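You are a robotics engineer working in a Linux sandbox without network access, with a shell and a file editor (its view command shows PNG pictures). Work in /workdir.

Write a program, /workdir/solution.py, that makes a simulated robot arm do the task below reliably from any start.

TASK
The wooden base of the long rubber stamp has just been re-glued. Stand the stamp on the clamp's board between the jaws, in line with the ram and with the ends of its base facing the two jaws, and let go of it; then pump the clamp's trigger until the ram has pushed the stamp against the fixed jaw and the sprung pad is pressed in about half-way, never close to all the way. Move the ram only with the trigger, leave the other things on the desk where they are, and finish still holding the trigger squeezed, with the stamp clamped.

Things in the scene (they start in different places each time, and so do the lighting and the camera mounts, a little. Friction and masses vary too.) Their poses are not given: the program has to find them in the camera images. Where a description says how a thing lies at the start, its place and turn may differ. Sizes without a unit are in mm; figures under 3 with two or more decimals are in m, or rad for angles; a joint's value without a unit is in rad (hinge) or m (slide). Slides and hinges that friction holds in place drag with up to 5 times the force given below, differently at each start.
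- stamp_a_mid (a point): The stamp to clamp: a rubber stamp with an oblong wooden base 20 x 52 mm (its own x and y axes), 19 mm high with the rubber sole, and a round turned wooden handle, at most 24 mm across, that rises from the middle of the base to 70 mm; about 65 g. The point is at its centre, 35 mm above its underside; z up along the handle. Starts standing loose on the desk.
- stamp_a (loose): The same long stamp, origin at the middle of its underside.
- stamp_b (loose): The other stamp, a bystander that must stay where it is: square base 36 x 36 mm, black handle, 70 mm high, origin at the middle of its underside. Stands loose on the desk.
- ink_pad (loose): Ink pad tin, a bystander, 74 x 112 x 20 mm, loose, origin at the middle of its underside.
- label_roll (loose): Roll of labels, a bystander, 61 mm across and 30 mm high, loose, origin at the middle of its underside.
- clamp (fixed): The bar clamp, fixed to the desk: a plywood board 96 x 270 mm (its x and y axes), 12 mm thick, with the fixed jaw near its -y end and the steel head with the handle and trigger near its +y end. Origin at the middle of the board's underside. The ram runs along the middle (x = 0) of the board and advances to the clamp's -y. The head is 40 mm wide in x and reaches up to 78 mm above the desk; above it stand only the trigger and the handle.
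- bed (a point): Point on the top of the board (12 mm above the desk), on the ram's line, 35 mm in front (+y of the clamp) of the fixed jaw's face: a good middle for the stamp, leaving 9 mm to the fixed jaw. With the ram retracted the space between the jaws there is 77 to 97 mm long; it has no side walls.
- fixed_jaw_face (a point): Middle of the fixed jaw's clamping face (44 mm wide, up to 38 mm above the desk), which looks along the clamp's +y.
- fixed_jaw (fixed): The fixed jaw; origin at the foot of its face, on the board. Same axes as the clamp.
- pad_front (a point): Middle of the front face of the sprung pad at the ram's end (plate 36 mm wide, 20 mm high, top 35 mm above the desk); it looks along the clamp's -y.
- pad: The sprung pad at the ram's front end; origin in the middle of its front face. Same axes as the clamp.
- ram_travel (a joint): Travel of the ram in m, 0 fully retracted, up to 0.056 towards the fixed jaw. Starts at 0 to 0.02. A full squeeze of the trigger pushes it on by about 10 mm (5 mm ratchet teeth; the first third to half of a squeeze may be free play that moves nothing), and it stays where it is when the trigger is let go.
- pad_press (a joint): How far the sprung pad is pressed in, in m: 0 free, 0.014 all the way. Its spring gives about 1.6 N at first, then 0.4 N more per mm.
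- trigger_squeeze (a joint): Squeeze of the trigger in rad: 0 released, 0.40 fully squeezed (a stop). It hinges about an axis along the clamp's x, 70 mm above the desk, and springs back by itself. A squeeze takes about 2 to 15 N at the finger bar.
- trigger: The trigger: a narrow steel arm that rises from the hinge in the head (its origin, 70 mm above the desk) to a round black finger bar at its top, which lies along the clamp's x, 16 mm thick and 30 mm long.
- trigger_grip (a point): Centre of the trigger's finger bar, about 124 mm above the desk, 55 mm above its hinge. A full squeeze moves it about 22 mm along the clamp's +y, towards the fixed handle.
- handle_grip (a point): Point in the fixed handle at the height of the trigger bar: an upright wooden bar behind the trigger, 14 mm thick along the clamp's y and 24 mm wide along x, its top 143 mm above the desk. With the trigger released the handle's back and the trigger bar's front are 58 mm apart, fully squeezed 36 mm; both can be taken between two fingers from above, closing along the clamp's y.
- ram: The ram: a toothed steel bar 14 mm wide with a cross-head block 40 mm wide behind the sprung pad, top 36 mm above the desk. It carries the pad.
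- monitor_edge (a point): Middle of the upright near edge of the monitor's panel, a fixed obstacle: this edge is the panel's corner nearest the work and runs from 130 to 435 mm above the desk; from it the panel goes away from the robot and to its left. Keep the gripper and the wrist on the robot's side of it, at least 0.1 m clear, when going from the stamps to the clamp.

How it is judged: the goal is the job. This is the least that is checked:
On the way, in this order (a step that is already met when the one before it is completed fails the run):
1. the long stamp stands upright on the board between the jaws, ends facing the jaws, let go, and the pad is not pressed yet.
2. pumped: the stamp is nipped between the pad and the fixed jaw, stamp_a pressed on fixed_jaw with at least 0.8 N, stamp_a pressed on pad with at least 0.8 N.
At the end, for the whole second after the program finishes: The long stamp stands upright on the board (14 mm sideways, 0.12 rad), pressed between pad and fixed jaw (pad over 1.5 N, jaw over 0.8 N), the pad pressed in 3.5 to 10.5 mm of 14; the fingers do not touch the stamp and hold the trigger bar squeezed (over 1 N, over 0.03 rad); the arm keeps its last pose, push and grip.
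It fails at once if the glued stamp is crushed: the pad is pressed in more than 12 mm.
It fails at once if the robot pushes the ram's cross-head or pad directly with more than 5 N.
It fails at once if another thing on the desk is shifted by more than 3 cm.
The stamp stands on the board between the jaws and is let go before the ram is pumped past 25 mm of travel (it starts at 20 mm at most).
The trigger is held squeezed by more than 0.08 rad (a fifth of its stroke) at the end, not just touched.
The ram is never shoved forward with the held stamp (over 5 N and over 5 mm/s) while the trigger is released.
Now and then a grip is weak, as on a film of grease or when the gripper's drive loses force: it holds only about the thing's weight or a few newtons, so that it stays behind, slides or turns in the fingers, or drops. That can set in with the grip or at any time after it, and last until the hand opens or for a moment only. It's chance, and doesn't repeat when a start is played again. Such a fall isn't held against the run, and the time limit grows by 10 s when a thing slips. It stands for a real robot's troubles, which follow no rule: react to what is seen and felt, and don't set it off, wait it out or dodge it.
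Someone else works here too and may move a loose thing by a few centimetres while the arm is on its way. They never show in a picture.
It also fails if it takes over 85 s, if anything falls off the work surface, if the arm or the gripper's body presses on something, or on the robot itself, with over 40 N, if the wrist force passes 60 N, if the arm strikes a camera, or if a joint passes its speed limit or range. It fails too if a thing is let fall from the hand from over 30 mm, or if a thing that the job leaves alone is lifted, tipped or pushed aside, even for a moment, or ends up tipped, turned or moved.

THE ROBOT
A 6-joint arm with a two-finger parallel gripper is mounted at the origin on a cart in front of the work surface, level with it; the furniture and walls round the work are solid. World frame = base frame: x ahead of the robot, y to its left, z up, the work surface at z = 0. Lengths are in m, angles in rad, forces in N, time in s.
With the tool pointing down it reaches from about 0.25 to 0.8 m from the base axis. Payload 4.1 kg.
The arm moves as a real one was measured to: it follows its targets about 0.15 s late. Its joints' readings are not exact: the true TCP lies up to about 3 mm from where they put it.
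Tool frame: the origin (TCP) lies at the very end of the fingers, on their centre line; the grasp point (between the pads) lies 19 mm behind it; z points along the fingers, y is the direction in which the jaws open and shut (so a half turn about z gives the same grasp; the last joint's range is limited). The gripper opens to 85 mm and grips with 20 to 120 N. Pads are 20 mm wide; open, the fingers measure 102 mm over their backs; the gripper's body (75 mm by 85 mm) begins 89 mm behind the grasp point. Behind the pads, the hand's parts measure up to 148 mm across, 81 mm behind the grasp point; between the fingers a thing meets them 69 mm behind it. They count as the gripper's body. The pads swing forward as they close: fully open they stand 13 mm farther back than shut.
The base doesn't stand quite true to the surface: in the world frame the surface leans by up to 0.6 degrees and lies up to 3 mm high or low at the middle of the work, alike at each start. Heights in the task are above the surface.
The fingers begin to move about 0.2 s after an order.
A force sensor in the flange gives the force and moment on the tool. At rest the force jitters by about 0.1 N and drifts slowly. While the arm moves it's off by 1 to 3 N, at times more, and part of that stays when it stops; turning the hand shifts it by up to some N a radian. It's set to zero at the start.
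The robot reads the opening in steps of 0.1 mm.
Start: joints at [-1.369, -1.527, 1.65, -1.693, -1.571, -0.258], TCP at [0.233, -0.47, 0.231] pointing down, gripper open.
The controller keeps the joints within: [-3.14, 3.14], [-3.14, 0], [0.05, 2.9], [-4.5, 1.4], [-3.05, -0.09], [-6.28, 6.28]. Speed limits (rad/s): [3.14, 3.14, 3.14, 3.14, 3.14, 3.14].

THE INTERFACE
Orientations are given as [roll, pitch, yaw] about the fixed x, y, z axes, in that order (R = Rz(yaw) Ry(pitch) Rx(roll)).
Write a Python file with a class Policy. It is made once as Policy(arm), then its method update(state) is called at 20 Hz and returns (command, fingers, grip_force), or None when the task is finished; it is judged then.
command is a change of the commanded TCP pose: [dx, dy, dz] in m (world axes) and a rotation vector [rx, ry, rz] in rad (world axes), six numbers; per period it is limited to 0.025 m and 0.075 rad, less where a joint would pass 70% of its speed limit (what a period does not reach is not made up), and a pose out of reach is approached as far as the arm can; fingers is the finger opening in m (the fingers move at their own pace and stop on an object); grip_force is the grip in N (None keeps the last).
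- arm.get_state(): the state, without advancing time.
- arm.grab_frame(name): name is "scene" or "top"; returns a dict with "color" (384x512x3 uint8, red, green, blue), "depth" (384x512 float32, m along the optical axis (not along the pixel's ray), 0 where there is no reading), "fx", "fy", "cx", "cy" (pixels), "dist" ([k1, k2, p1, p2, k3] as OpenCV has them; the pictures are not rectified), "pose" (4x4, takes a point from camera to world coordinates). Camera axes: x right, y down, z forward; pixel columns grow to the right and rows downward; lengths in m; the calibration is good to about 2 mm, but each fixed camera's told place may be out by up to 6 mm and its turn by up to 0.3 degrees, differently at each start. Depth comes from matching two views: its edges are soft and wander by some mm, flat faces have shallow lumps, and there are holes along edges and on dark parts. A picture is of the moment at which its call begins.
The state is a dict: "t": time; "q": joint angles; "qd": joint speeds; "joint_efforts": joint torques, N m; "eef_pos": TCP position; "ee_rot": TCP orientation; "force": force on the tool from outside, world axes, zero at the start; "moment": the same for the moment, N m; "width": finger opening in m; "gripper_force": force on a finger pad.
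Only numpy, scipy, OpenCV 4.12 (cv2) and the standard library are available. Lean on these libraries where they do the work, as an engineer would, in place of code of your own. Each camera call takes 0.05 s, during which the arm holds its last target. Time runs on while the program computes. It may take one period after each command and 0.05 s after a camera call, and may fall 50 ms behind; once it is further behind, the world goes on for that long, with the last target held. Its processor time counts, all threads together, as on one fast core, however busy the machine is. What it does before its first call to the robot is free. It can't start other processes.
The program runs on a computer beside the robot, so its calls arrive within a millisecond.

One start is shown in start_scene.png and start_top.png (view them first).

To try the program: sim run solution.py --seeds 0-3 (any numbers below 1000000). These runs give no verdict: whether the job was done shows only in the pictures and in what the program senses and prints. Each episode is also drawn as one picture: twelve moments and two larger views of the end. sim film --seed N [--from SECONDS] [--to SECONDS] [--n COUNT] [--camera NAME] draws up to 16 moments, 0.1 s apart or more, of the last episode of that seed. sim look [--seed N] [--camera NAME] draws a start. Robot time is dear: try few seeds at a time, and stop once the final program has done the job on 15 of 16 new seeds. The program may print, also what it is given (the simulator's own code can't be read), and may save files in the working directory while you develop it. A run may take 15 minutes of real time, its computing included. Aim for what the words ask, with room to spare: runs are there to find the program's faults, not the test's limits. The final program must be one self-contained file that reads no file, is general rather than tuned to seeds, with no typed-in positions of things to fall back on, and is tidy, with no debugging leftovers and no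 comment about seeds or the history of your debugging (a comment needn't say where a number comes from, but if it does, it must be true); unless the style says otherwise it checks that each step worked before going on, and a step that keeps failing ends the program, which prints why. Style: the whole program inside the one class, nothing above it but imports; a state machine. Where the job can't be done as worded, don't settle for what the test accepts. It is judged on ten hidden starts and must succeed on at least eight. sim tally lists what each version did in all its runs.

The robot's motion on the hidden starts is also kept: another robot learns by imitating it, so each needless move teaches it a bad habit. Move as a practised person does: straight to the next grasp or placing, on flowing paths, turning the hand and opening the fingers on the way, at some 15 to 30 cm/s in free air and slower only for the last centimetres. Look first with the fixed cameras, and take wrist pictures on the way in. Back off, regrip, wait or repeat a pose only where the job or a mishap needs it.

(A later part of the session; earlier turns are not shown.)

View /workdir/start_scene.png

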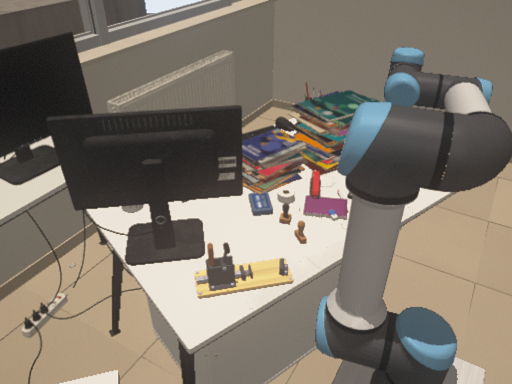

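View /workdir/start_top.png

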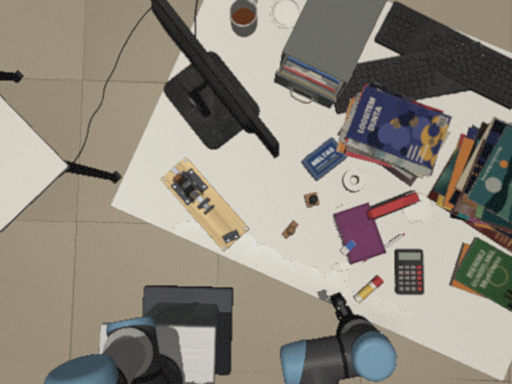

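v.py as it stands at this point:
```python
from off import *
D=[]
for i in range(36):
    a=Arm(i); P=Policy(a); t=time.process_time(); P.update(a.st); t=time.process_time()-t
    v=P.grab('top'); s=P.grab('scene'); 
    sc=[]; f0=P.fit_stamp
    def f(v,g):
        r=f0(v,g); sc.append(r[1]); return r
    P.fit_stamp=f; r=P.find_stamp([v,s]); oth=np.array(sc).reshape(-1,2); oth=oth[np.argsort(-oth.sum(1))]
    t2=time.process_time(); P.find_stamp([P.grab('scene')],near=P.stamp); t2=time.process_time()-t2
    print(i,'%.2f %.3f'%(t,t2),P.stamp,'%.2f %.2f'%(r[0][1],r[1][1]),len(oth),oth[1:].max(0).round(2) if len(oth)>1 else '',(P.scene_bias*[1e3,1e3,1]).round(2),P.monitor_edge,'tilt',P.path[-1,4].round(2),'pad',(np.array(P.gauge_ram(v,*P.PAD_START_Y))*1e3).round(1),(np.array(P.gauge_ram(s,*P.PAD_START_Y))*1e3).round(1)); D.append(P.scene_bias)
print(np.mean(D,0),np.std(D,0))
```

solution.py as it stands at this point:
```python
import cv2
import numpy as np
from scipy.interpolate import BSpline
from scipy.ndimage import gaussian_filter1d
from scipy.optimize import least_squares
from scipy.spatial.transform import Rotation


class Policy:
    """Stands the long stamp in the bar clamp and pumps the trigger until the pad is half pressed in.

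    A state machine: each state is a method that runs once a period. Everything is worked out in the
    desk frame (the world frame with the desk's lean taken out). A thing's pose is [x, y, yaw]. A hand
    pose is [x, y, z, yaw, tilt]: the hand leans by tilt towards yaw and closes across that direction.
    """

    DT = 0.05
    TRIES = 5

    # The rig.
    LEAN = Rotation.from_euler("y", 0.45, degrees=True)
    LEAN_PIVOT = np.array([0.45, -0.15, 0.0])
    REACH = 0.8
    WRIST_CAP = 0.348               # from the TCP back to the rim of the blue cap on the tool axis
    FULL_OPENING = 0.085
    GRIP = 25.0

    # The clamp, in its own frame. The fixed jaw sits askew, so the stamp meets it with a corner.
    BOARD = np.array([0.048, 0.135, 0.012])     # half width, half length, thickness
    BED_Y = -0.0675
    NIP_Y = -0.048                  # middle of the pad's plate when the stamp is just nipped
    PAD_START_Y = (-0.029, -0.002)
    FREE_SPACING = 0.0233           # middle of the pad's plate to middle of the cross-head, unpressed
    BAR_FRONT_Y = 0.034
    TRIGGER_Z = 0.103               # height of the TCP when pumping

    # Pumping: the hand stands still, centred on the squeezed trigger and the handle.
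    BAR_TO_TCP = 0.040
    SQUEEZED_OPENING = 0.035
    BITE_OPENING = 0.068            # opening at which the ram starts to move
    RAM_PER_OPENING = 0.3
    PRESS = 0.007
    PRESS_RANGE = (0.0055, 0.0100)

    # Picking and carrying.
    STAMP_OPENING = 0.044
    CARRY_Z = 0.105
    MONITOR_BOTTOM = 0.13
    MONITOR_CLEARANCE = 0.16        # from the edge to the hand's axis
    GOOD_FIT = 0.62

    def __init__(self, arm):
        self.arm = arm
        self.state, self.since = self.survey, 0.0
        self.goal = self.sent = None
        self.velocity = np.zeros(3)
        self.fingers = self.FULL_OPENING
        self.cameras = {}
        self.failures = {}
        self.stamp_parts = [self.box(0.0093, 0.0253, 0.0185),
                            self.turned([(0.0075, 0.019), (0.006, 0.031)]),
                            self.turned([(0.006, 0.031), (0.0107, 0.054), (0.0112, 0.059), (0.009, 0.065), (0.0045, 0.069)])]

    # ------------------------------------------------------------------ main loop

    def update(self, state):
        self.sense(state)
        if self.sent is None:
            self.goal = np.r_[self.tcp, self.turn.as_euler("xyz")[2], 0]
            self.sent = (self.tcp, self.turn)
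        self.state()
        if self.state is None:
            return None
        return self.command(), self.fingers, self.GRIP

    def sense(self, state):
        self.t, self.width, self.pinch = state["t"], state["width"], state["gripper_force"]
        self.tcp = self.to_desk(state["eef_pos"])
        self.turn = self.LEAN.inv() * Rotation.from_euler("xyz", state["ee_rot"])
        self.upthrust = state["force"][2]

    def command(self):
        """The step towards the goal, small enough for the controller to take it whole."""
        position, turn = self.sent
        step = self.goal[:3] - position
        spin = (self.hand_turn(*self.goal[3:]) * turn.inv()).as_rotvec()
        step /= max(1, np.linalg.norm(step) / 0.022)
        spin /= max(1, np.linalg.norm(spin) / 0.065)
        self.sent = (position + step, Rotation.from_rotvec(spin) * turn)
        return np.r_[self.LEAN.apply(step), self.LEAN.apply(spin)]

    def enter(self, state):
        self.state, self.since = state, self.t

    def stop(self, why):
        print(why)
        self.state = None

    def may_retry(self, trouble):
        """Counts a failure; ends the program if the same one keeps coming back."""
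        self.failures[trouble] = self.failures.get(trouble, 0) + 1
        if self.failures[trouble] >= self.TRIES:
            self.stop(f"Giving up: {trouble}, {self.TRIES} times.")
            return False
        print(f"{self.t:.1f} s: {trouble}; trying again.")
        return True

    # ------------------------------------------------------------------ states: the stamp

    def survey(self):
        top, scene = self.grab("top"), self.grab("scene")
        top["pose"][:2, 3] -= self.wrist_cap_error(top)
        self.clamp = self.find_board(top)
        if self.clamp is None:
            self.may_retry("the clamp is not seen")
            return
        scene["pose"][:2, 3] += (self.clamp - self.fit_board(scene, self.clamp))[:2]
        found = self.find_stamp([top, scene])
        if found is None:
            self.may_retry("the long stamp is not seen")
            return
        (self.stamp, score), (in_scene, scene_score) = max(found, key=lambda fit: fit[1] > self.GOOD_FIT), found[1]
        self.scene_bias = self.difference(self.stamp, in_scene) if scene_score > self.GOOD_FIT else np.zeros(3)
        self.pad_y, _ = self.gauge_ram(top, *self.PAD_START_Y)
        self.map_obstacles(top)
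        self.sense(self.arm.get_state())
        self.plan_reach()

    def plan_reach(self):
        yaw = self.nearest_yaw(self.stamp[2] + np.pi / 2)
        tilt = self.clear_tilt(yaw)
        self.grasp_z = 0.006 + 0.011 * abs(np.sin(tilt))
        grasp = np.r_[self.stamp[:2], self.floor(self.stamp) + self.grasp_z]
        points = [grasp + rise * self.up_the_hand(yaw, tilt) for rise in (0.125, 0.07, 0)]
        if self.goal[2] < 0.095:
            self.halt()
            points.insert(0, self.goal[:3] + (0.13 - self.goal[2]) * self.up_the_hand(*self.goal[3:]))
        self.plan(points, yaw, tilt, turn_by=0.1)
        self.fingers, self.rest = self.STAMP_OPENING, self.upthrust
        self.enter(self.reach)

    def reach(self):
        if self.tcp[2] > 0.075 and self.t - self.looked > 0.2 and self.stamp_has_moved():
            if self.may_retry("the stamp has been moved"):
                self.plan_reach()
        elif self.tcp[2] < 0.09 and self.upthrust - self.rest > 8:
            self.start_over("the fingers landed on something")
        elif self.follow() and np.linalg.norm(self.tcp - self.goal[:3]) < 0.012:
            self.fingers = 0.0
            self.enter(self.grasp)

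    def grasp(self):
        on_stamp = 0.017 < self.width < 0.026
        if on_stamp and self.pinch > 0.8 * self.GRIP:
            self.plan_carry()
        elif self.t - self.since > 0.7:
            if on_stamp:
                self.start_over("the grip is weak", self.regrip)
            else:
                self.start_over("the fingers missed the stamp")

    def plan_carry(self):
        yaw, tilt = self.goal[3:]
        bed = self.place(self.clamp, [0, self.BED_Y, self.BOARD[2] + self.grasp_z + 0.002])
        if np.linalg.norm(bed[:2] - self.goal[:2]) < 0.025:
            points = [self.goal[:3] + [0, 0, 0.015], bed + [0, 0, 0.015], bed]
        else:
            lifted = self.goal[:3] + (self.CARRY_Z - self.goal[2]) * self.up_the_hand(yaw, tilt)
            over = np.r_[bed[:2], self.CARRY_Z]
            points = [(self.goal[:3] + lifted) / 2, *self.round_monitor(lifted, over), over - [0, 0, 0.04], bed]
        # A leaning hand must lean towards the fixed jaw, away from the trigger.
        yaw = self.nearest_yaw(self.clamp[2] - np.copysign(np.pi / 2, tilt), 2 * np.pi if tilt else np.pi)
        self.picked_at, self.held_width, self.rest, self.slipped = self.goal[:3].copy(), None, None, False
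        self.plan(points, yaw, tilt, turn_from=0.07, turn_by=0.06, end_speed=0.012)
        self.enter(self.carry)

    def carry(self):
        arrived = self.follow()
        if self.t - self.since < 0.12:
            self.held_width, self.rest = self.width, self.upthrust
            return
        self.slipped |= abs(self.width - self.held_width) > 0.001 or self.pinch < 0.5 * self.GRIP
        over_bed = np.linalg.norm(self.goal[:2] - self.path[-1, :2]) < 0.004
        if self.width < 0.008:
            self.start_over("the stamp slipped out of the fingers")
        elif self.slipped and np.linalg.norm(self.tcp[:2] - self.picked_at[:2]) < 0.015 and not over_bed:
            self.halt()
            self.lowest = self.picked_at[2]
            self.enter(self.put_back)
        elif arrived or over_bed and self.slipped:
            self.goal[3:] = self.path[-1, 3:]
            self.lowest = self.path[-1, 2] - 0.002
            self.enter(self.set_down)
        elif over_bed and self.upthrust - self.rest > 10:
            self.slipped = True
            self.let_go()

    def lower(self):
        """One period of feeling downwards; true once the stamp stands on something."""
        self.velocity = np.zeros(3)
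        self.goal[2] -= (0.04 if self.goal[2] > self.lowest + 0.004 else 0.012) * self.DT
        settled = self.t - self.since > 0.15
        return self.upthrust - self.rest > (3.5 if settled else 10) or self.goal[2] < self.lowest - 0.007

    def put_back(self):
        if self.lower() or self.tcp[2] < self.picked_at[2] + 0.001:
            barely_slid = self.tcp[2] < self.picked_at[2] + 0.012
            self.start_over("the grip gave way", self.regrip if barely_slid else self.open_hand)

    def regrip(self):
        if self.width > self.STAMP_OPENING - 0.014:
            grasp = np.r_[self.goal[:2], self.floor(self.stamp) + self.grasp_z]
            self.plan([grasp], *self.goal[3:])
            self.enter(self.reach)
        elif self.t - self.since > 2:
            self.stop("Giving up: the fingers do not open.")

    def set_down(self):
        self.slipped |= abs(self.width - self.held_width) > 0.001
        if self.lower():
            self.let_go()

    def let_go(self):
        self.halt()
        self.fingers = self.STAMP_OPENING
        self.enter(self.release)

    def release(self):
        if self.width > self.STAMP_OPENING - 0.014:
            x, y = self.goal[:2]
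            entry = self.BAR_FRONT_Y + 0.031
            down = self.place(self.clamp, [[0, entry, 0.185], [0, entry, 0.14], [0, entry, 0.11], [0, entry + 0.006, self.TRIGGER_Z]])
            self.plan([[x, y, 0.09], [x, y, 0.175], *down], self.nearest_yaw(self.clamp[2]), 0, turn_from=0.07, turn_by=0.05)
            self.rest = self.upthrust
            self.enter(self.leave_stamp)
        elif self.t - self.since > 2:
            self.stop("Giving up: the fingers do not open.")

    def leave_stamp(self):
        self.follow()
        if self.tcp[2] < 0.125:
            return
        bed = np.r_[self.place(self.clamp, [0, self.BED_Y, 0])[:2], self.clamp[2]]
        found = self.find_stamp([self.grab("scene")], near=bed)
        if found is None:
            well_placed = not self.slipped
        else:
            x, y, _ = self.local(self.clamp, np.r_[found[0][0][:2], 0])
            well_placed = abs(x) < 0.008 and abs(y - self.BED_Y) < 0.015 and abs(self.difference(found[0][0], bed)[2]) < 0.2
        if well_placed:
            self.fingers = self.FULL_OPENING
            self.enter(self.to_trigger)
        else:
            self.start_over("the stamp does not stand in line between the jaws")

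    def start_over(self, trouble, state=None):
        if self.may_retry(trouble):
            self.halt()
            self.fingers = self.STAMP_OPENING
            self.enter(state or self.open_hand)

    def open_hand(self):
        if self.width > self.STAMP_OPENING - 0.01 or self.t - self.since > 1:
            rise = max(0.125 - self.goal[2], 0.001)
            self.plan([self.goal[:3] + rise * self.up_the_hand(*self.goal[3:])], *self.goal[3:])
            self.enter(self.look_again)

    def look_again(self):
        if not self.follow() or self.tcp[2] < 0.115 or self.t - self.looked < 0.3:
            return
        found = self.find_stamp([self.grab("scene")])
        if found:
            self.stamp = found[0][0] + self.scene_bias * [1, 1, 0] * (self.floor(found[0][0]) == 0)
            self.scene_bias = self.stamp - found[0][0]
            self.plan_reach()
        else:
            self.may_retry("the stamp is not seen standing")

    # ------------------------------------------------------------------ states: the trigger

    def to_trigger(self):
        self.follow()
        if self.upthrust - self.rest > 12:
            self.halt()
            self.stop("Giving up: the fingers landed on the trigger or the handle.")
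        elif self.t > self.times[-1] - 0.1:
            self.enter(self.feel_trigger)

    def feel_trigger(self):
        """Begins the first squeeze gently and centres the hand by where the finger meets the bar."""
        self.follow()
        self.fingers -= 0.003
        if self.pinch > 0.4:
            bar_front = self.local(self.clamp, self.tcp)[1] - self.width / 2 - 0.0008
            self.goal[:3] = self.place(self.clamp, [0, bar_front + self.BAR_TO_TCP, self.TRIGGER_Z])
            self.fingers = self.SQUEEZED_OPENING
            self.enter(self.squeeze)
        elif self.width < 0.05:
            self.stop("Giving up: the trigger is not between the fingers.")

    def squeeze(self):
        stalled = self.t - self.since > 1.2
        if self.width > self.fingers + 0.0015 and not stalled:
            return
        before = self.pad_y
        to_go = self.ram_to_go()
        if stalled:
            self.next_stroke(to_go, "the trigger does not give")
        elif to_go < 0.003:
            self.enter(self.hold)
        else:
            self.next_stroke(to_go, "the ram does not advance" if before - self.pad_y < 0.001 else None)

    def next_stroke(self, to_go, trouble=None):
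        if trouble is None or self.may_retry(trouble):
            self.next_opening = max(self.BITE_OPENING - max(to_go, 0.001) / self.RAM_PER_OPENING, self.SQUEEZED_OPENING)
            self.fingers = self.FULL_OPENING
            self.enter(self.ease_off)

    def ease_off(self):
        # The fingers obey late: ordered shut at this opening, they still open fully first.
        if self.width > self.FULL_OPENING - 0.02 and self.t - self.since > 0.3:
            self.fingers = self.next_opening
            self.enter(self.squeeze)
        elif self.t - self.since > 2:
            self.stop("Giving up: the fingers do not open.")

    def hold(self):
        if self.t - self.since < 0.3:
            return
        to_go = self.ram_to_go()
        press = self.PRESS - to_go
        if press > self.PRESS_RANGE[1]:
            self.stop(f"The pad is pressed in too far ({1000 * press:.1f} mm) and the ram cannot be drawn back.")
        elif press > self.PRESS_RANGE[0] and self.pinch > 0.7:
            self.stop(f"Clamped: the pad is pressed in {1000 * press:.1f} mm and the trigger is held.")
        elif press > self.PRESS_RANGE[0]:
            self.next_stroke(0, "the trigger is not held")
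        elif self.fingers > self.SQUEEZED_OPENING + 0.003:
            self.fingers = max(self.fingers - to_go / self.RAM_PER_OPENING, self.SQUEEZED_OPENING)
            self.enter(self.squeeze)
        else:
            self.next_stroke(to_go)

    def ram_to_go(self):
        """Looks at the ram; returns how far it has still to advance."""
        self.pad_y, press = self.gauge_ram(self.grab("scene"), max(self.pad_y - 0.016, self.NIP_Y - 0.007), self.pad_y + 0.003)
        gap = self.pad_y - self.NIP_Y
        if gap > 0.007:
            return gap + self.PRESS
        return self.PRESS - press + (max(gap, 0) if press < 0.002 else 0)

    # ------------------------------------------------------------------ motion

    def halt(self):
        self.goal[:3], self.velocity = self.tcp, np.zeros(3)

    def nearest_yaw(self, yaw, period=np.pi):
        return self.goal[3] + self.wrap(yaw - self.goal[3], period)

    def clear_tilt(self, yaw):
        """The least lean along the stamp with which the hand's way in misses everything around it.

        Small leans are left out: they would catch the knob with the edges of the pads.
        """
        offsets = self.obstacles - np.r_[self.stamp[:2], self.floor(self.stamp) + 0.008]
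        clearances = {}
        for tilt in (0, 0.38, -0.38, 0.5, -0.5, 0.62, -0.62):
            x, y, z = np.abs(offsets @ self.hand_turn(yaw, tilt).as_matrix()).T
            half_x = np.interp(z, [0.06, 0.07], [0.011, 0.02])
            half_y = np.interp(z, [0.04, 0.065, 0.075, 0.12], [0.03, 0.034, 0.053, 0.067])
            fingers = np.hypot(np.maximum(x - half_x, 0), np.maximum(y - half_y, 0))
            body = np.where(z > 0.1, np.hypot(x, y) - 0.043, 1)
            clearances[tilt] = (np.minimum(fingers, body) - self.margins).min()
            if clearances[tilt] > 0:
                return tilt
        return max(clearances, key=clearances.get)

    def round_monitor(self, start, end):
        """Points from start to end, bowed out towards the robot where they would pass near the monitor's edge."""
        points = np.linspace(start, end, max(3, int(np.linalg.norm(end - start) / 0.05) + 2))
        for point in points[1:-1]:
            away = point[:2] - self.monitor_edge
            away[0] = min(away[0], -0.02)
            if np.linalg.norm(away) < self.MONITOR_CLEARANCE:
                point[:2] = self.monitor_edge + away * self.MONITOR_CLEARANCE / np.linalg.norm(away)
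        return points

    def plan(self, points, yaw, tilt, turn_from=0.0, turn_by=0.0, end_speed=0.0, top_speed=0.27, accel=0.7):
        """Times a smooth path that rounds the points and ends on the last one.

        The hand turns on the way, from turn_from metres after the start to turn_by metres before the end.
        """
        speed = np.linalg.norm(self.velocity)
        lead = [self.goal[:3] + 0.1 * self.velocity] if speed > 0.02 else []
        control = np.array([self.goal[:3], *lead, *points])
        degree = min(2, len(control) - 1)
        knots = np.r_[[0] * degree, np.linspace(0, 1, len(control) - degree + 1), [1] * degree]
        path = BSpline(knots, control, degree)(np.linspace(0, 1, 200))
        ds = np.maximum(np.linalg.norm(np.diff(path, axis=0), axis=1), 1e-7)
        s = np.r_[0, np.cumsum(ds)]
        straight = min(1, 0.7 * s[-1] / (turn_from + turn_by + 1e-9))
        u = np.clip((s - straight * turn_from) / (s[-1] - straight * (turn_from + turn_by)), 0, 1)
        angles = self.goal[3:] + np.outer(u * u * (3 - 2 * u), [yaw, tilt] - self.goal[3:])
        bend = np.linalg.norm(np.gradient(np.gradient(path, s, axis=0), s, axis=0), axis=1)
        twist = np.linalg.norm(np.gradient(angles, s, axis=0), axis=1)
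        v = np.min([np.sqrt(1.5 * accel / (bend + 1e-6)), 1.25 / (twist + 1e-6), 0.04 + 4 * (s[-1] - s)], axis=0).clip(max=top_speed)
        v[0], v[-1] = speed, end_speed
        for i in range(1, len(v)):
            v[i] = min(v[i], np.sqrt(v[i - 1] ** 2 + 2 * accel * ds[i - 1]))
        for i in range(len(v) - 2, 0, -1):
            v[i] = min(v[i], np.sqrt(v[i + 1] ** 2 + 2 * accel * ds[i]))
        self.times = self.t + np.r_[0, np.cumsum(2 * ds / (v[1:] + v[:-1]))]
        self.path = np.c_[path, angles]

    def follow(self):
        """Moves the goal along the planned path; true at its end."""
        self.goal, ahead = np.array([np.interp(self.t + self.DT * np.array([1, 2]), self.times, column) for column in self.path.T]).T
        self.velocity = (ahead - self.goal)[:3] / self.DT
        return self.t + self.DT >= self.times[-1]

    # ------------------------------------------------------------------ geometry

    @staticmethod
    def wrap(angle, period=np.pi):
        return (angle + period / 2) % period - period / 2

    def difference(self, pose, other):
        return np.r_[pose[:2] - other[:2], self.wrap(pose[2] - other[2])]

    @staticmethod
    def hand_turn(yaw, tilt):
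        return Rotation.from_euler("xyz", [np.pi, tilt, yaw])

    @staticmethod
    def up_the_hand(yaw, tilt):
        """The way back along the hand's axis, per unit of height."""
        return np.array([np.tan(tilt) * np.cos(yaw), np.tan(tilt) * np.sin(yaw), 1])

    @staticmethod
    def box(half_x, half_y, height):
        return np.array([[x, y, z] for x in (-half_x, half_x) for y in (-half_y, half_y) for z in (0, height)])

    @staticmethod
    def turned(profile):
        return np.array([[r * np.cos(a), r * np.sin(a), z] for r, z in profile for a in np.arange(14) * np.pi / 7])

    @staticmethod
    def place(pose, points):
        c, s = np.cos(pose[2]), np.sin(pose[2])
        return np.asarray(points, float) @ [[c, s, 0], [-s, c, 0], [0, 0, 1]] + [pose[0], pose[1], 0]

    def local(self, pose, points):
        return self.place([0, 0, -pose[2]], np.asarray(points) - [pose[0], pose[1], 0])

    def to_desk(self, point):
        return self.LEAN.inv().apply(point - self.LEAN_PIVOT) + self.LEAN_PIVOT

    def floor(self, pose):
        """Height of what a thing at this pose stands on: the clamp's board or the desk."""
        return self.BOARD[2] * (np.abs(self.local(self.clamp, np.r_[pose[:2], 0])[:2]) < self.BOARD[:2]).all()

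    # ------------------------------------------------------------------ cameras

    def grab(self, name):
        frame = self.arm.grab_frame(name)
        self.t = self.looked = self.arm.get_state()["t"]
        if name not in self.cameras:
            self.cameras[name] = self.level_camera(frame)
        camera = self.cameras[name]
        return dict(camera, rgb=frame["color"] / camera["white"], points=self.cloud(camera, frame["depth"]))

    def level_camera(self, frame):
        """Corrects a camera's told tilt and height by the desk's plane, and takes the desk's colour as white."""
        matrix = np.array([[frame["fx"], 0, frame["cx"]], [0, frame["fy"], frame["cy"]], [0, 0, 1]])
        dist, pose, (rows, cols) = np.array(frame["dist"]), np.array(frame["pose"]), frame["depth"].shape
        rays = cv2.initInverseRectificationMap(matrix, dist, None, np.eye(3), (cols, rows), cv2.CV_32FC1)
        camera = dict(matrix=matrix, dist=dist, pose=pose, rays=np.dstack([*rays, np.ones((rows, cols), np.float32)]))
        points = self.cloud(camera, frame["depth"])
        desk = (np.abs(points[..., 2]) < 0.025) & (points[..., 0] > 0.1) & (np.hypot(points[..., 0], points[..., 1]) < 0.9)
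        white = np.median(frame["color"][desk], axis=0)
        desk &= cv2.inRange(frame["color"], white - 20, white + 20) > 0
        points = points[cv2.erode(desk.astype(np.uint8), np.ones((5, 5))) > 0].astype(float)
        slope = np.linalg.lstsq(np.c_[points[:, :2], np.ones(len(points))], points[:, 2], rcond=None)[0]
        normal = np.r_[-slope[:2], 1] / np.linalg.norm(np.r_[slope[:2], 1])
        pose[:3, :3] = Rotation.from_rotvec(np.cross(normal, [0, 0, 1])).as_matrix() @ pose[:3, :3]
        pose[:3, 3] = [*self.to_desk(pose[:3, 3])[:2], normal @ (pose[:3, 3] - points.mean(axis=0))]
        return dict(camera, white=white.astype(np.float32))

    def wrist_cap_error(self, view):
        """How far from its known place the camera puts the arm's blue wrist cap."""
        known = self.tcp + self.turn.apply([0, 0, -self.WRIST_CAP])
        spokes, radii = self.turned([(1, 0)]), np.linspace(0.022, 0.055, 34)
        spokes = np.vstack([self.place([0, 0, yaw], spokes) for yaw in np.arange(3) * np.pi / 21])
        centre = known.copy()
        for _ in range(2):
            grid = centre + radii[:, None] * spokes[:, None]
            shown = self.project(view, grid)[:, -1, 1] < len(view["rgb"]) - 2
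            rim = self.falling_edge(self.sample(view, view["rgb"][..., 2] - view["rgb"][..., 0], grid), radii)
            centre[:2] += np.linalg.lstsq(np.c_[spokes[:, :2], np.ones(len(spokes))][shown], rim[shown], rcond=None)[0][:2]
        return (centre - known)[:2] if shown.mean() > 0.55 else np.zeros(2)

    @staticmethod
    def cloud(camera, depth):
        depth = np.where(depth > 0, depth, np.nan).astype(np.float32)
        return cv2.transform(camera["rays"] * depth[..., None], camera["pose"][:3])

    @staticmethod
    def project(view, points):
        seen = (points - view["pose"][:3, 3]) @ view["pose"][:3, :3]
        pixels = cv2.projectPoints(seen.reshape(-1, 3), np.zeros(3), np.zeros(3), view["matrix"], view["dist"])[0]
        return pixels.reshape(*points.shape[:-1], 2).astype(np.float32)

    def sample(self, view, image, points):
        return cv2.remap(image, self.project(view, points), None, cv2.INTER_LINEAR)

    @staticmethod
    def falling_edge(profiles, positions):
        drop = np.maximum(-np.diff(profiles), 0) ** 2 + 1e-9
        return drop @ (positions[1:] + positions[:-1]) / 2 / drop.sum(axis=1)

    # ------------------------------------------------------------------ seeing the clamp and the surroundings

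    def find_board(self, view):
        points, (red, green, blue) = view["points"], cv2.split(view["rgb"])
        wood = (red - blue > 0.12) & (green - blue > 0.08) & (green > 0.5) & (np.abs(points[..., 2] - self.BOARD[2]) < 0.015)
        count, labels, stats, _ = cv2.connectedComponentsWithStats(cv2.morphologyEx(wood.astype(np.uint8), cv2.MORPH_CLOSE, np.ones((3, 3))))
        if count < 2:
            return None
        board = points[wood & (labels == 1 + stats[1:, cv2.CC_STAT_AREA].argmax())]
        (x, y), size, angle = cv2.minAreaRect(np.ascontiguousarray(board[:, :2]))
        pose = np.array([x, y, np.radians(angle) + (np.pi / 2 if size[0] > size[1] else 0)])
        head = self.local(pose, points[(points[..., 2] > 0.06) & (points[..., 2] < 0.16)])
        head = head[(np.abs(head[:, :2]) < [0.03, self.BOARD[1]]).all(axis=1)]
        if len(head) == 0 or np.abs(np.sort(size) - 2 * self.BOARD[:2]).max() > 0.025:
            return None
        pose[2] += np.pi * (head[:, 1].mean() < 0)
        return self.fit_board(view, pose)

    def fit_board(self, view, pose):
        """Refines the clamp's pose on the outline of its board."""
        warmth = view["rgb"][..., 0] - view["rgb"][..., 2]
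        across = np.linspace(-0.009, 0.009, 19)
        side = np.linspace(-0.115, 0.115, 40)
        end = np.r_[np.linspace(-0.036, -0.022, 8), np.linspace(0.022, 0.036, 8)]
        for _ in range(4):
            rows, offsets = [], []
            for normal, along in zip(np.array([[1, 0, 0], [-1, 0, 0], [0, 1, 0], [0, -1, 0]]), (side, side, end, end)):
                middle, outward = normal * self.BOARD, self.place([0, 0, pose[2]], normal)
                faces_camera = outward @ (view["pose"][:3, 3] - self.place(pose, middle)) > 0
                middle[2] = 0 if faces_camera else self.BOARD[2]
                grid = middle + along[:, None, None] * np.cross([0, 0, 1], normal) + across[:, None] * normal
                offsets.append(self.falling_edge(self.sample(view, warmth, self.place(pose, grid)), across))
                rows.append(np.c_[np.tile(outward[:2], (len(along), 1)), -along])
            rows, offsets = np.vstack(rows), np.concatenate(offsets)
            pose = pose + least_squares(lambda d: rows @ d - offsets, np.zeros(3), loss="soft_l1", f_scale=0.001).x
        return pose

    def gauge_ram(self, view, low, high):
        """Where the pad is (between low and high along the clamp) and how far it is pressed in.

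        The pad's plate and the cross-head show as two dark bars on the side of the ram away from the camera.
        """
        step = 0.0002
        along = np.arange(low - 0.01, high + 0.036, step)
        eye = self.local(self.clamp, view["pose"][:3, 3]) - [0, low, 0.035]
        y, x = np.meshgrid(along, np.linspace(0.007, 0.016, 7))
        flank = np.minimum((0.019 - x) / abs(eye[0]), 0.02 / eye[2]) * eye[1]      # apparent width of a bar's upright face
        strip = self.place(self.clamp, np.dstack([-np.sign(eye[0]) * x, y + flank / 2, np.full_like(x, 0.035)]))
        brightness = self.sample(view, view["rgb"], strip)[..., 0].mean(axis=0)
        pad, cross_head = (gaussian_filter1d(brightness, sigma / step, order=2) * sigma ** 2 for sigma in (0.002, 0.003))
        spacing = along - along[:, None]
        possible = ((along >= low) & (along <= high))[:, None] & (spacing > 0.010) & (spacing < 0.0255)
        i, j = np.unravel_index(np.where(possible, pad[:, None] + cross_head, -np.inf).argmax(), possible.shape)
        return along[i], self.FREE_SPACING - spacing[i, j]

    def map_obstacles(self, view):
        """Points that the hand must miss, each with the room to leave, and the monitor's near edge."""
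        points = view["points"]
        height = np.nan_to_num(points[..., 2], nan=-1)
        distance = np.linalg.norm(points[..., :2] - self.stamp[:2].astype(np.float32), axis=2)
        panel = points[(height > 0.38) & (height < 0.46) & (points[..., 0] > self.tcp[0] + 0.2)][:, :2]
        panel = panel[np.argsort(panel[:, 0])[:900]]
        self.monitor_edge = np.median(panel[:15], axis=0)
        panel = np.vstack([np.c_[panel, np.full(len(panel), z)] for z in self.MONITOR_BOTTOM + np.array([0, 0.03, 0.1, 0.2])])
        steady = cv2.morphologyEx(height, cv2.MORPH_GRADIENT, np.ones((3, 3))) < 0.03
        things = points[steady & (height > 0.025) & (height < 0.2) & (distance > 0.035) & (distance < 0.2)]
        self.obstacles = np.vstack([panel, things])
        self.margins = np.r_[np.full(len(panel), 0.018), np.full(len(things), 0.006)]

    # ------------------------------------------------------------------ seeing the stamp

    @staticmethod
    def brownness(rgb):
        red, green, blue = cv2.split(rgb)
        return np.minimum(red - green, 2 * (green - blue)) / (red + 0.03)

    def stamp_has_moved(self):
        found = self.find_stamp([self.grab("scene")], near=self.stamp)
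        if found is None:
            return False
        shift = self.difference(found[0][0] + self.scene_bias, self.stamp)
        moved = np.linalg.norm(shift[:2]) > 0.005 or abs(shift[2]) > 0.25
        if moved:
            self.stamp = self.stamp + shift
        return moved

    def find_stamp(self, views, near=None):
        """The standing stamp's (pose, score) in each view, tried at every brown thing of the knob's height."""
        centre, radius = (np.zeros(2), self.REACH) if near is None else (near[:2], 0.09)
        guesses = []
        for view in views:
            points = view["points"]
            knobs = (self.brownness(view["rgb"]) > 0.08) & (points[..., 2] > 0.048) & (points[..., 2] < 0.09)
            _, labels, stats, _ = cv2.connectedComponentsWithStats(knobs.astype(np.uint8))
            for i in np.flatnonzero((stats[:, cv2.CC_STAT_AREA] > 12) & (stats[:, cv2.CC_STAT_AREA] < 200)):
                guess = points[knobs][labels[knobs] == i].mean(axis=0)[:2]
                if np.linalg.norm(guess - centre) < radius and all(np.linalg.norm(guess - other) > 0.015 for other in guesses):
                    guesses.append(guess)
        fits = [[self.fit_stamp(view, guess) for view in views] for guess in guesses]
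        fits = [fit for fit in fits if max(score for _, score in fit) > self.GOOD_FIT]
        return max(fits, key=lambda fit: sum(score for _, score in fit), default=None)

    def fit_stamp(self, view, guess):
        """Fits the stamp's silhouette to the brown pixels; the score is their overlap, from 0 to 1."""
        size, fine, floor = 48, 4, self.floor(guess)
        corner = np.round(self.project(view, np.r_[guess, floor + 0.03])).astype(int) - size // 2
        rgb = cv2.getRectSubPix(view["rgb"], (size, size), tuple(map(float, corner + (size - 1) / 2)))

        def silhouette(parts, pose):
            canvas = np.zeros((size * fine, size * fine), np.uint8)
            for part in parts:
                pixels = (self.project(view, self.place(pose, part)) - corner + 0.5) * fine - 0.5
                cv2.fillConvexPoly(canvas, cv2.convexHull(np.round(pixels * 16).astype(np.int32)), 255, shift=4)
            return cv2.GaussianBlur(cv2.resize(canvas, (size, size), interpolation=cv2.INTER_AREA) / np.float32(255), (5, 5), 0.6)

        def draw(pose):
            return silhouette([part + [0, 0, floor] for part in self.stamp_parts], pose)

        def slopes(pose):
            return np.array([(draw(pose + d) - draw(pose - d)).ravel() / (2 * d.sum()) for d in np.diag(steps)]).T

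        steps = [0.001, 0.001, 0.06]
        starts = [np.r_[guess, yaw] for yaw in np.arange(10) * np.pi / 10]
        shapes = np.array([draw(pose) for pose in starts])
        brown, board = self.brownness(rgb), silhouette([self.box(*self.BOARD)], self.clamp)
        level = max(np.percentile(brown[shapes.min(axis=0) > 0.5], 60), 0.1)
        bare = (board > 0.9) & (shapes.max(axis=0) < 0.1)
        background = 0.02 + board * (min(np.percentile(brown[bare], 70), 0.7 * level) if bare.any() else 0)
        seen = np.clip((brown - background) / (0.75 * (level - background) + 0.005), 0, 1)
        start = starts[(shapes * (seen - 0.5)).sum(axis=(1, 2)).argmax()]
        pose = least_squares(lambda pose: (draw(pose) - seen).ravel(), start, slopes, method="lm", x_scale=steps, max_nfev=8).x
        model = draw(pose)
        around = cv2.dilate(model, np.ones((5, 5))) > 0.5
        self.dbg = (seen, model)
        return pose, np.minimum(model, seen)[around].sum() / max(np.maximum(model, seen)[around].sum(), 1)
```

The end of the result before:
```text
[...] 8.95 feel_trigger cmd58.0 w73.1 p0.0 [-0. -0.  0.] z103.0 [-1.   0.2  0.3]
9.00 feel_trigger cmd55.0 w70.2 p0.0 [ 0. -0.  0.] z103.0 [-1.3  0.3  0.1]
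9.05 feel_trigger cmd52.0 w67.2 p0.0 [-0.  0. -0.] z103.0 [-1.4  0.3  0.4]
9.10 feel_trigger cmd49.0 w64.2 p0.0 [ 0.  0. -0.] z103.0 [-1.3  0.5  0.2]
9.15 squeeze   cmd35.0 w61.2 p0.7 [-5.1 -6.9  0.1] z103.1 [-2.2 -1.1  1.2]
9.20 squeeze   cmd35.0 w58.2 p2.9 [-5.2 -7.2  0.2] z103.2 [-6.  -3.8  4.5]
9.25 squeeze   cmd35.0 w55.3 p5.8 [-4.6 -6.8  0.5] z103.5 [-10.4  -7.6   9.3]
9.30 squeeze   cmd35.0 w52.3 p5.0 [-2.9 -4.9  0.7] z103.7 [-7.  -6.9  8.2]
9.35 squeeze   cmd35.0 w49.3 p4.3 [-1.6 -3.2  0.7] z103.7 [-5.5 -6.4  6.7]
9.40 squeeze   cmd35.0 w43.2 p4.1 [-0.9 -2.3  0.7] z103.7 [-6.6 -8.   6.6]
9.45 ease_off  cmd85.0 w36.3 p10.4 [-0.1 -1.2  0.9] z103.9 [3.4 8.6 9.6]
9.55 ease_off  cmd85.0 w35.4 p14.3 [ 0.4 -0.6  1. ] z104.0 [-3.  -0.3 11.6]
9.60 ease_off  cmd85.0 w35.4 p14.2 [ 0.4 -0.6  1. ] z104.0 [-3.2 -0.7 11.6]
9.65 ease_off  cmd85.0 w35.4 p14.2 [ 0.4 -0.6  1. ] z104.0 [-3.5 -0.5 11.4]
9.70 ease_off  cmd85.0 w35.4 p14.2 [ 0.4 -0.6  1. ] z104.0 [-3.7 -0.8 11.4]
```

```bash
cd /workdir; python3 - <<'E'
s=open('solution.py').read()
def rep(a,b):
    global s
    assert s.count(a)==1,a
    s=s.replace(a,b)
rep("middle[2] = 0 if faces_camera else self.BOARD[2]","middle[2] = self.BOARD[2] * (0.4 if faces_camera else 1)")
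rep("BAR_FRONT_Y = 0.034","BAR_FRONT_Y = 0.035")
rep("self.t - self.looked > 0.2 and","self.t - self.looked > 0.27 and")
rep("""        self.goal[2] -= (0.04 if self.goal[2] > self.lowest + 0.004 else 0.012) * self.DT
        settled = self.t - self.since > 0.15
        return self.upthrust - self.rest > (3.5 if settled else 10) or self.goal[2] < self.lowest - 0.007
""","""        self.goal[2] -= (0.05 if self.goal[2] > self.lowest + 0.004 else 0.012) * self.DT
        settled = self.t - self.since > 0.15
        return self.upthrust - self.rest > (3.5 if settled else 10) or self.tcp[2] < self.lowest - 0.002
""")
rep("""        found = self.find_stamp([self.grab("scene")], near=bed)
        if found is None:
            well_placed = not self.slipped
        else:
            x, y, _ = self.local(self.clamp, np.r_[found[0][0][:2], 0])
            well_placed = abs(x) < 0.008 and abs(y - self.BED_Y) < 0.015 and abs(self.difference(found[0][0], bed)[2]) < 0.2
        if well_placed:
""","""        (seen, score), = self.find_stamp([self.grab("scene")], near=bed) or [(bed, 0)]
        x, y, _ = self.local(self.clamp, np.r_[seen[:2], 0])
        in_line = score > 0 and abs(x) < 0.008 and abs(y - self.BED_Y) < 0.015 and abs(self.wrap(seen[2] - bed[2])) < 0.2
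        # Wood on wood can be hard to make out: a poor picture does not overrule a grip that felt steady.
        if in_line or score < self.SURE_FIT and not self.slipped:
""")
rep("    GOOD_FIT = 0.62\n","""
    # Overlap of the stamp's silhouette with the picture.
    FIT_ON_DESK, FIT_ON_BOARD, SURE_FIT = 0.62, 0.48, 0.7
""")
rep("""        (self.stamp, score), (in_scene, scene_score) = max(found, key=lambda fit: fit[1] > self.GOOD_FIT), found[1]
        self.scene_bias = self.difference(self.stamp, in_scene) if scene_score > self.GOOD_FIT else np.zeros(3)
""","""        (in_top, top_score), (in_scene, scene_score) = found
        self.stamp = in_top if top_score > min(self.SURE_FIT, scene_score) else in_scene
        self.scene_bias = self.difference(self.stamp, in_scene) if scene_score > self.SURE_FIT else np.zeros(3)
""")
rep("""        fits = [[self.fit_stamp(view, guess) for view in views] for guess in guesses]
        fits = [fit for fit in fits if max(score for _, score in fit) > self.GOOD_FIT]
""","""        fits = []
        for guess in guesses:
            fit = [self.fit_stamp(view, guess) for view in views]
            if max(score for _, score in fit) > (self.FIT_ON_BOARD if self.floor(guess) else self.FIT_ON_DESK):
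                fits.append(fit)
""")
rep("(distance > 0.035) & (distance < 0.2)]","(distance > 0.035) & (distance < 0.45)]")
rep("""        offsets = self.obstacles - np.r_[self.stamp[:2], self.floor(self.stamp) + 0.008]
""","""        offsets = self.obstacles - np.r_[self.stamp[:2], self.floor(self.stamp) + 0.008]
        close = np.linalg.norm(offsets[:, :2], axis=1) < 0.2
""")
rep("np.abs(offsets @ self.hand_turn","np.abs(offsets[close] @ self.hand_turn")
rep("- self.margins).min()","- self.margins[close]).min(initial=1)")
open('solution.py','w').write(s)
E
python3 v.py | tail -1; sim run dev.py --seeds 100-111 | grep -v drawn
```

```text
[-0.0006  0.0022  0.0194] [0.001  0.0014 0.0601]
seed 100: ran (13.25 s, 0.15 s of it while the program computed)
  peaks (forces smoothed over 0.04 s; joint_speed as a share of its limit): {'wrist_N': 18.14, 'joint_speed': 0.5}
  printed:
    episode 20229
    Clamped: the pad is pressed in 6.5 mm and the trigger is held.
    [pad -19.2 press 4.3 w85.4 p0.0] reach@0.2 . . . . grasp@1.9 carry@2.3 set_down@4.5 [dz 0.2 w21.9 tilt0.00] release@4.9 leave_stamp@5.2 [bed [ -1.5 -68.2] -0.04 sc0.81] to_trigger@6.0 feel_trigger@7.5 squeeze@8.0 [y 74.4] [pad -26.8 press 0.7 w35.5 p12.0] ease_off@8.4 squeeze@8.9 [pad -36.8 press 0.3 w35.8 p9.6] ease_off@9.5 squeeze@9.9 [pad -47.0 press 0.3 w35.8 p9.7] ease_off@10.6 squeeze@11.0 [pad -48.4 press 5.9 w43.0 p5.3] hold@11.6 [pad -48.4 press 6.5 w42.4 p5.3]
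seed 101: ran (12.64 s, 0.14 s of it while the program computed)
  peaks (forces smoothed over 0.04 s; joint_speed as a share of its limit): {'wrist_N': 20.21, 'joint_speed': 0.52}
  printed:
    episode 802
    Clamped: the pad is pressed in 6.7 mm and the trigger is held.
    [pad -24.0 press 0.7 w85.4 p0.0] reach@0.2 . . . . grasp@2.1 carry@2.5 set_down@4.9 [dz -0.2 w21.9 tilt0.00] release@5.3 leave_stamp@5.6 [bed [ -0.4 -69. ] 0.06 sc0.82] to_trigger@6.4 feel_trigger@7.9 squeeze@8.4 [y 76.0] [pad -36.4 press -0.7 w35.4 p13.8] ease_off@8.9 squeeze@9.3 [pad -46.0 press -0.1 w35.6 p8.5] ease_off@9.9 squeeze@10.4 [pad -48.0 press 6.3 w38.0 p5.9] hold@11.0 [pad -47.8 press 6.7 w37.7 p5.2]
seed 102: ran (12.83 s, 0.13 s of it while the program computed)
  peaks (forces smoothed over 0.04 s; joint_speed as a share of its limit): {'wrist_N': 17.62, 'joint_speed': 0.52}; upsets: ['stamp_a was moved 26 mm at 1.3 s']
  printed:
    episode 46574
    1.5 s: the stamp has been moved; trying again.
    Clamped: the pad is pressed in 6.7 mm and the trigger is held.
    [pad -25.6 press 6.1 w85.4 p0.0] reach@0.2 . . . . reach@1.5 . . grasp@2.5 carry@2.9 set_down@5.0 [dz -0.4 w21.9 tilt0.00] release@5.4 leave_stamp@5.7 [bed [  0.8 -65.1] -0.04 sc0.86] to_trigger@6.6 feel_trigger@8.1 squeeze@8.6 [y 76.0] [pad -36.0 press -0.1 w35.4 p15.1] ease_off@9.0 squeeze@9.5 [pad -46.2 press 0.1 w35.8 p11.0] ease_off@10.1 squeeze@10.5 [pad -47.6 press 6.7 w39.2 p6.6] hold@11.1 [pad -47.6 press 6.7 w39.2 p6.4]
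seed 103: ran (15.64 s, 0.24 s of it while the program computed)
  peaks (forces smoothed over 0.04 s; joint_speed as a share of its limit): {'wrist_N': 19.67, 'joint_speed': 0.52}; upsets: ['stamp_a was moved 18 mm at 0.9 s']
  printed:
    episode 7287
    1.1 s: the stamp has been moved; trying again.
    Clamped: the pad is pressed in 6.7 mm and the trigger is held.
    [pad -20.0 press 0.9 w85.4 p0.0] reach@0.3 . . . reach@1.1 . . grasp@2.3 carry@2.7 set_down@5.1 [dz -0.8 w21.9 tilt0.00] release@5.6 leave_stamp@5.9 [bed [  1.6 -70.5] -0.04 sc0.83] to_trigger@6.7 feel_trigger@8.2 squeeze@8.8 [y 77.1] [pad -26.2 press 3.1 w35.8 p8.6] ease_off@9.2 squeeze@9.6 [pad -36.6 press 1.9 w35.8 p8.4] ease_off@10.2 squeeze@10.7 [pad -46.4 press 0.9 w35.8 p8.4] ease_off@11.3 squeeze@11.7 [pad -48.8 press 3.5 w43.0 p5.0] ease_off@12.3 squeeze@12.7 [pad -48.8 press 4.3 w57.4 p6.4] hold@13.1 [pad -48.8 press 4.3 w56.5 p6.2] squeeze@13.5 [pad -49.0 press 6.7 w47.6 p6.2] hold@13.9 [pad -49.0 press 6.7 w47.4 p5.9]
seed 104: ran (14.02 s, 0.32 s of it while the program computed)
  peaks (forces smoothed over 0.04 s; joint_speed as a share of its limit): {'wrist_N': 17.84, 'joint_speed': 0.51}
  printed:
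    episode 2566
    Clamped: the pad is pressed in 5.9 mm and the trigger is held.
    [pad -18.0 press 0.7 w85.4 p0.0] reach@0.4 . . . . . grasp@2.5 carry@2.9 set_down@5.1 [dz -0.8 w21.9 tilt0.00] release@5.5 leave_stamp@5.8 [bed [  1.2 -69.4] -0.02 sc0.87] to_trigger@6.7 feel_trigger@8.2 squeeze@8.7 [y 77.5] [pad -27.0 press 0.3 w35.8 p10.7] ease_off@9.1 squeeze@9.6 [pad -36.2 press 0.7 w35.8 p10.5] ease_off@10.2 squeeze@10.6 [pad -46.4 press 0.1 w35.8 p10.1] ease_off@11.2 squeeze@11.7 [pad -48.8 press 5.9 w39.8 p5.1] hold@12.3 [pad -48.8 press 5.9 w39.8 p5.1]
seed 105: ran (15.03 s, 0.28 s of it while the program computed)
  peaks (forces smoothed over 0.04 s; joint_speed as a share of its limit): {'wrist_N': 16.75, 'joint_speed': 0.5}; upsets: ['stamp_a was moved 29 mm at 1.5 s']
  printed:
    episode 10861
    1.5 s: the stamp has been moved; trying again.
    Clamped: the pad is pressed in 5.7 mm and the trigger is held.
    [pad -18.8 press 1.5 w85.4 p0.0] reach@0.3 . . . . reach@1.5 . . grasp@2.7 carry@3.1 set_down@6.1 [dz -0.9 w22.0 tilt0.00] release@6.6 leave_stamp@6.9 [bed [  2.  -64.6] 0.00 sc0.70] to_trigger@7.7 feel_trigger@9.2 squeeze@9.7 [y 74.4] [pad -26.6 press 0.7 w35.5 p11.5] ease_off@10.1 squeeze@10.6 [pad -35.6 press 1.7 w35.8 p9.1] ease_off@11.2 squeeze@11.6 [pad -46.0 press 0.5 w35.8 p8.8] ease_off@12.2 squeeze@12.7 [pad -48.4 press 5.5 w39.8 p5.1] hold@13.3 [pad -48.4 press 5.7 w39.8 p5.1]
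seed 106: ran (14.79 s, 0.24 s of it while the program computed)
  peaks (forces smoothed over 0.04 s; joint_speed as a share of its limit): {'wrist_N': 19.38, 'joint_speed': 0.53}
  printed:
    episode 46962
    Clamped: the pad is pressed in 5.7 mm and the trigger is held.
    [pad -11.6 press -0.5 w85.4 p0.0] reach@0.3 . . . . . grasp@2.5 carry@2.9 set_down@5.0 [dz -0.3 w21.9 tilt0.00] release@5.4 leave_stamp@5.7 [bed [  3.  -67.3] -0.01 sc0.85] to_trigger@6.5 feel_trigger@8.0 squeeze@8.5 [y 76.0] [pad -20.4 press 0.1 w35.4 p14.5] ease_off@9.0 squeeze@9.4 [pad -30.4 press -0.1 w35.8 p10.2] ease_off@10.0 squeeze@10.5 [pad -40.0 press -0.3 w35.8 p10.2] ease_off@11.1 squeeze@11.5 [pad -47.2 press 3.7 w35.8 p11.6] ease_off@12.1 squeeze@12.6 [pad -47.2 press 5.7 w57.8 p6.4] hold@13.0 [pad -47.4 press 5.7 w57.1 p6.8]
seed 107: ran (14.52 s, 0.12 s of it while the program computed)
  peaks (forces smoothed over 0.04 s; joint_speed as a share of its limit): {'wrist_N': 18.32, 'joint_speed': 0.52}
  printed:
    episode 19259
    Clamped: the pad is pressed in 6.3 mm and the trigger is held.
    [pad -9.0 press -1.1 w85.4 p0.0] reach@0.2 . . . . grasp@2.1 carry@2.5 set_down@4.7 [dz -0.5 w21.9 tilt0.00] release@5.1 leave_stamp@5.4 [bed [  0.7 -68.2] 0.05 sc0.89] to_trigger@6.2 feel_trigger@7.7 squeeze@8.3 [y 77.5] [pad -15.0 press 1.7 w35.8 p9.2] ease_off@8.7 squeeze@9.1 [pad -24.8 press 1.5 w35.8 p9.1] ease_off@9.7 squeeze@10.2 [pad -34.6 press -0.3 w35.8 p9.1] ease_off@10.8 squeeze@11.2 [pad -44.8 press -1.9 w35.8 p8.9] ease_off@11.8 squeeze@12.3 [pad -46.8 press 6.3 w35.8 p10.8] hold@12.9 [pad -46.8 press 6.3 w35.4 p14.4]
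seed 108: ran (16.33 s, 0.08 s of it while the program computed)
  peaks (forces smoothed over 0.04 s; joint_speed as a share of its limit): {'wrist_N': 21.33, 'joint_speed': 0.51}; upsets: ['stamp_a was moved 27 mm at 1.0 s']
  printed:
    episode 12786
    1.1 s: the stamp has been moved; trying again.
    3.6 s: the grip gave way; trying again.
    Clamped: the pad is pressed in 7.5 mm and the trigger is held.
    [pad -14.8 press 2.3 w85.4 p0.0] reach@0.2 . . . reach@1.1 . . grasp@2.5 carry@2.9 put_back@3.1 regrip@3.6 reach@3.9 grasp@3.9 carry@4.3 set_down@6.5 [dz -0.9 w21.9 tilt0.00] release@7.0 leave_stamp@7.3 [bed [  3.3 -67. ] -0.10 sc0.88] to_trigger@8.1 feel_trigger@9.6 squeeze@10.1 [y 76.0] [pad -21.6 press -0.1 w35.4 p14.8] ease_off@10.6 squeeze@11.0 [pad -31.4 press 0.1 w35.8 p10.6] ease_off@11.6 squeeze@12.1 [pad -41.2 press 0.9 w35.8 p10.6] ease_off@12.7 squeeze@13.1 [pad -49.6 press 1.7 w35.8 p11.8] ease_off@13.7 squeeze@14.2 [pad -49.8 press 7.3 w51.0 p6.2] hold@14.7 [pad -49.8 press 7.5 w50.4 p6.4]
seed 109: ran (14.02 s, 0.22 s of it while the program computed)
  peaks (forces smoothed over 0.04 s; joint_speed as a share of its limit): {'wrist_N': 19.13, 'joint_speed': 0.51}
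  printed:
    episode 56722
    Clamped: the pad is pressed in 6.5 mm and the trigger is held.
    [pad -16.4 press 1.1 w85.4 p0.0] reach@0.3 . . . . . . grasp@2.6 carry@3.0 set_down@5.2 [dz -0.3 w21.9 tilt0.00] release@5.6 leave_stamp@5.9 [bed [  0.2 -67.6] -0.01 sc0.68] to_trigger@6.8 feel_trigger@8.3 squeeze@8.8 [y 77.5] [pad -26.2 press 0.1 w35.8 p8.9] ease_off@9.2 squeeze@9.7 [pad -36.4 press 0.5 w35.6 p8.8] ease_off@10.3 squeeze@10.7 [pad -46.0 press 0.7 w35.6 p8.9] ease_off@11.3 squeeze@11.8 [pad -47.6 press 6.5 w40.5 p5.1] hold@12.4 [pad -47.6 press 6.5 w40.5 p5.2]
seed 110: ran (15.02 s, 0.23 s of it while the program computed)
  peaks (forces smoothed over 0.04 s; joint_speed as a share of its limit): {'wrist_N': 18.54, 'joint_speed': 0.5}
  printed:
    episode 20385
    Clamped: the pad is pressed in 7.1 mm and the trigger is held.
    [pad -7.6 press 0.7 w85.4 p0.0] reach@0.3 . . . . grasp@2.3 carry@2.7 set_down@5.2 [dz -0.4 w21.9 tilt0.00] release@5.6 leave_stamp@5.9 [bed [  1.8 -68.5] -0.04 sc0.89] to_trigger@6.8 feel_trigger@8.3 squeeze@8.8 [y 76.0] [pad -17.4 press -0.9 w35.4 p14.2] ease_off@9.2 squeeze@9.7 [pad -26.8 press 0.9 w35.8 p10.0] ease_off@10.3 squeeze@10.7 [pad -37.2 press 0.7 w35.8 p9.6] ease_off@11.3 squeeze@11.8 [pad -47.6 press -0.1 w35.8 p9.6] ease_off@12.4 squeeze@12.8 [pad -48.2 press 7.1 w43.5 p5.2] hold@13.4 [pad -48.0 press 7.1 w43.1 p5.4]
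seed 111: stopped at 0.10 s: the program stopped with an error, or used up its computing time (0.1 s)
  peaks (forces smoothed over 0.04 s; joint_speed as a share of its limit): {'wrist_N': 0.01, 'joint_speed': 0.0}
  printed:
    <string>:489: RuntimeWarning: Mean of empty slice.
    numpy/_core/_methods.py:136: RuntimeWarning: invalid value encountered in divide
      ret = um.true_divide(
    <string>:632: RuntimeWarning: invalid value encountered in cast
12 run
```

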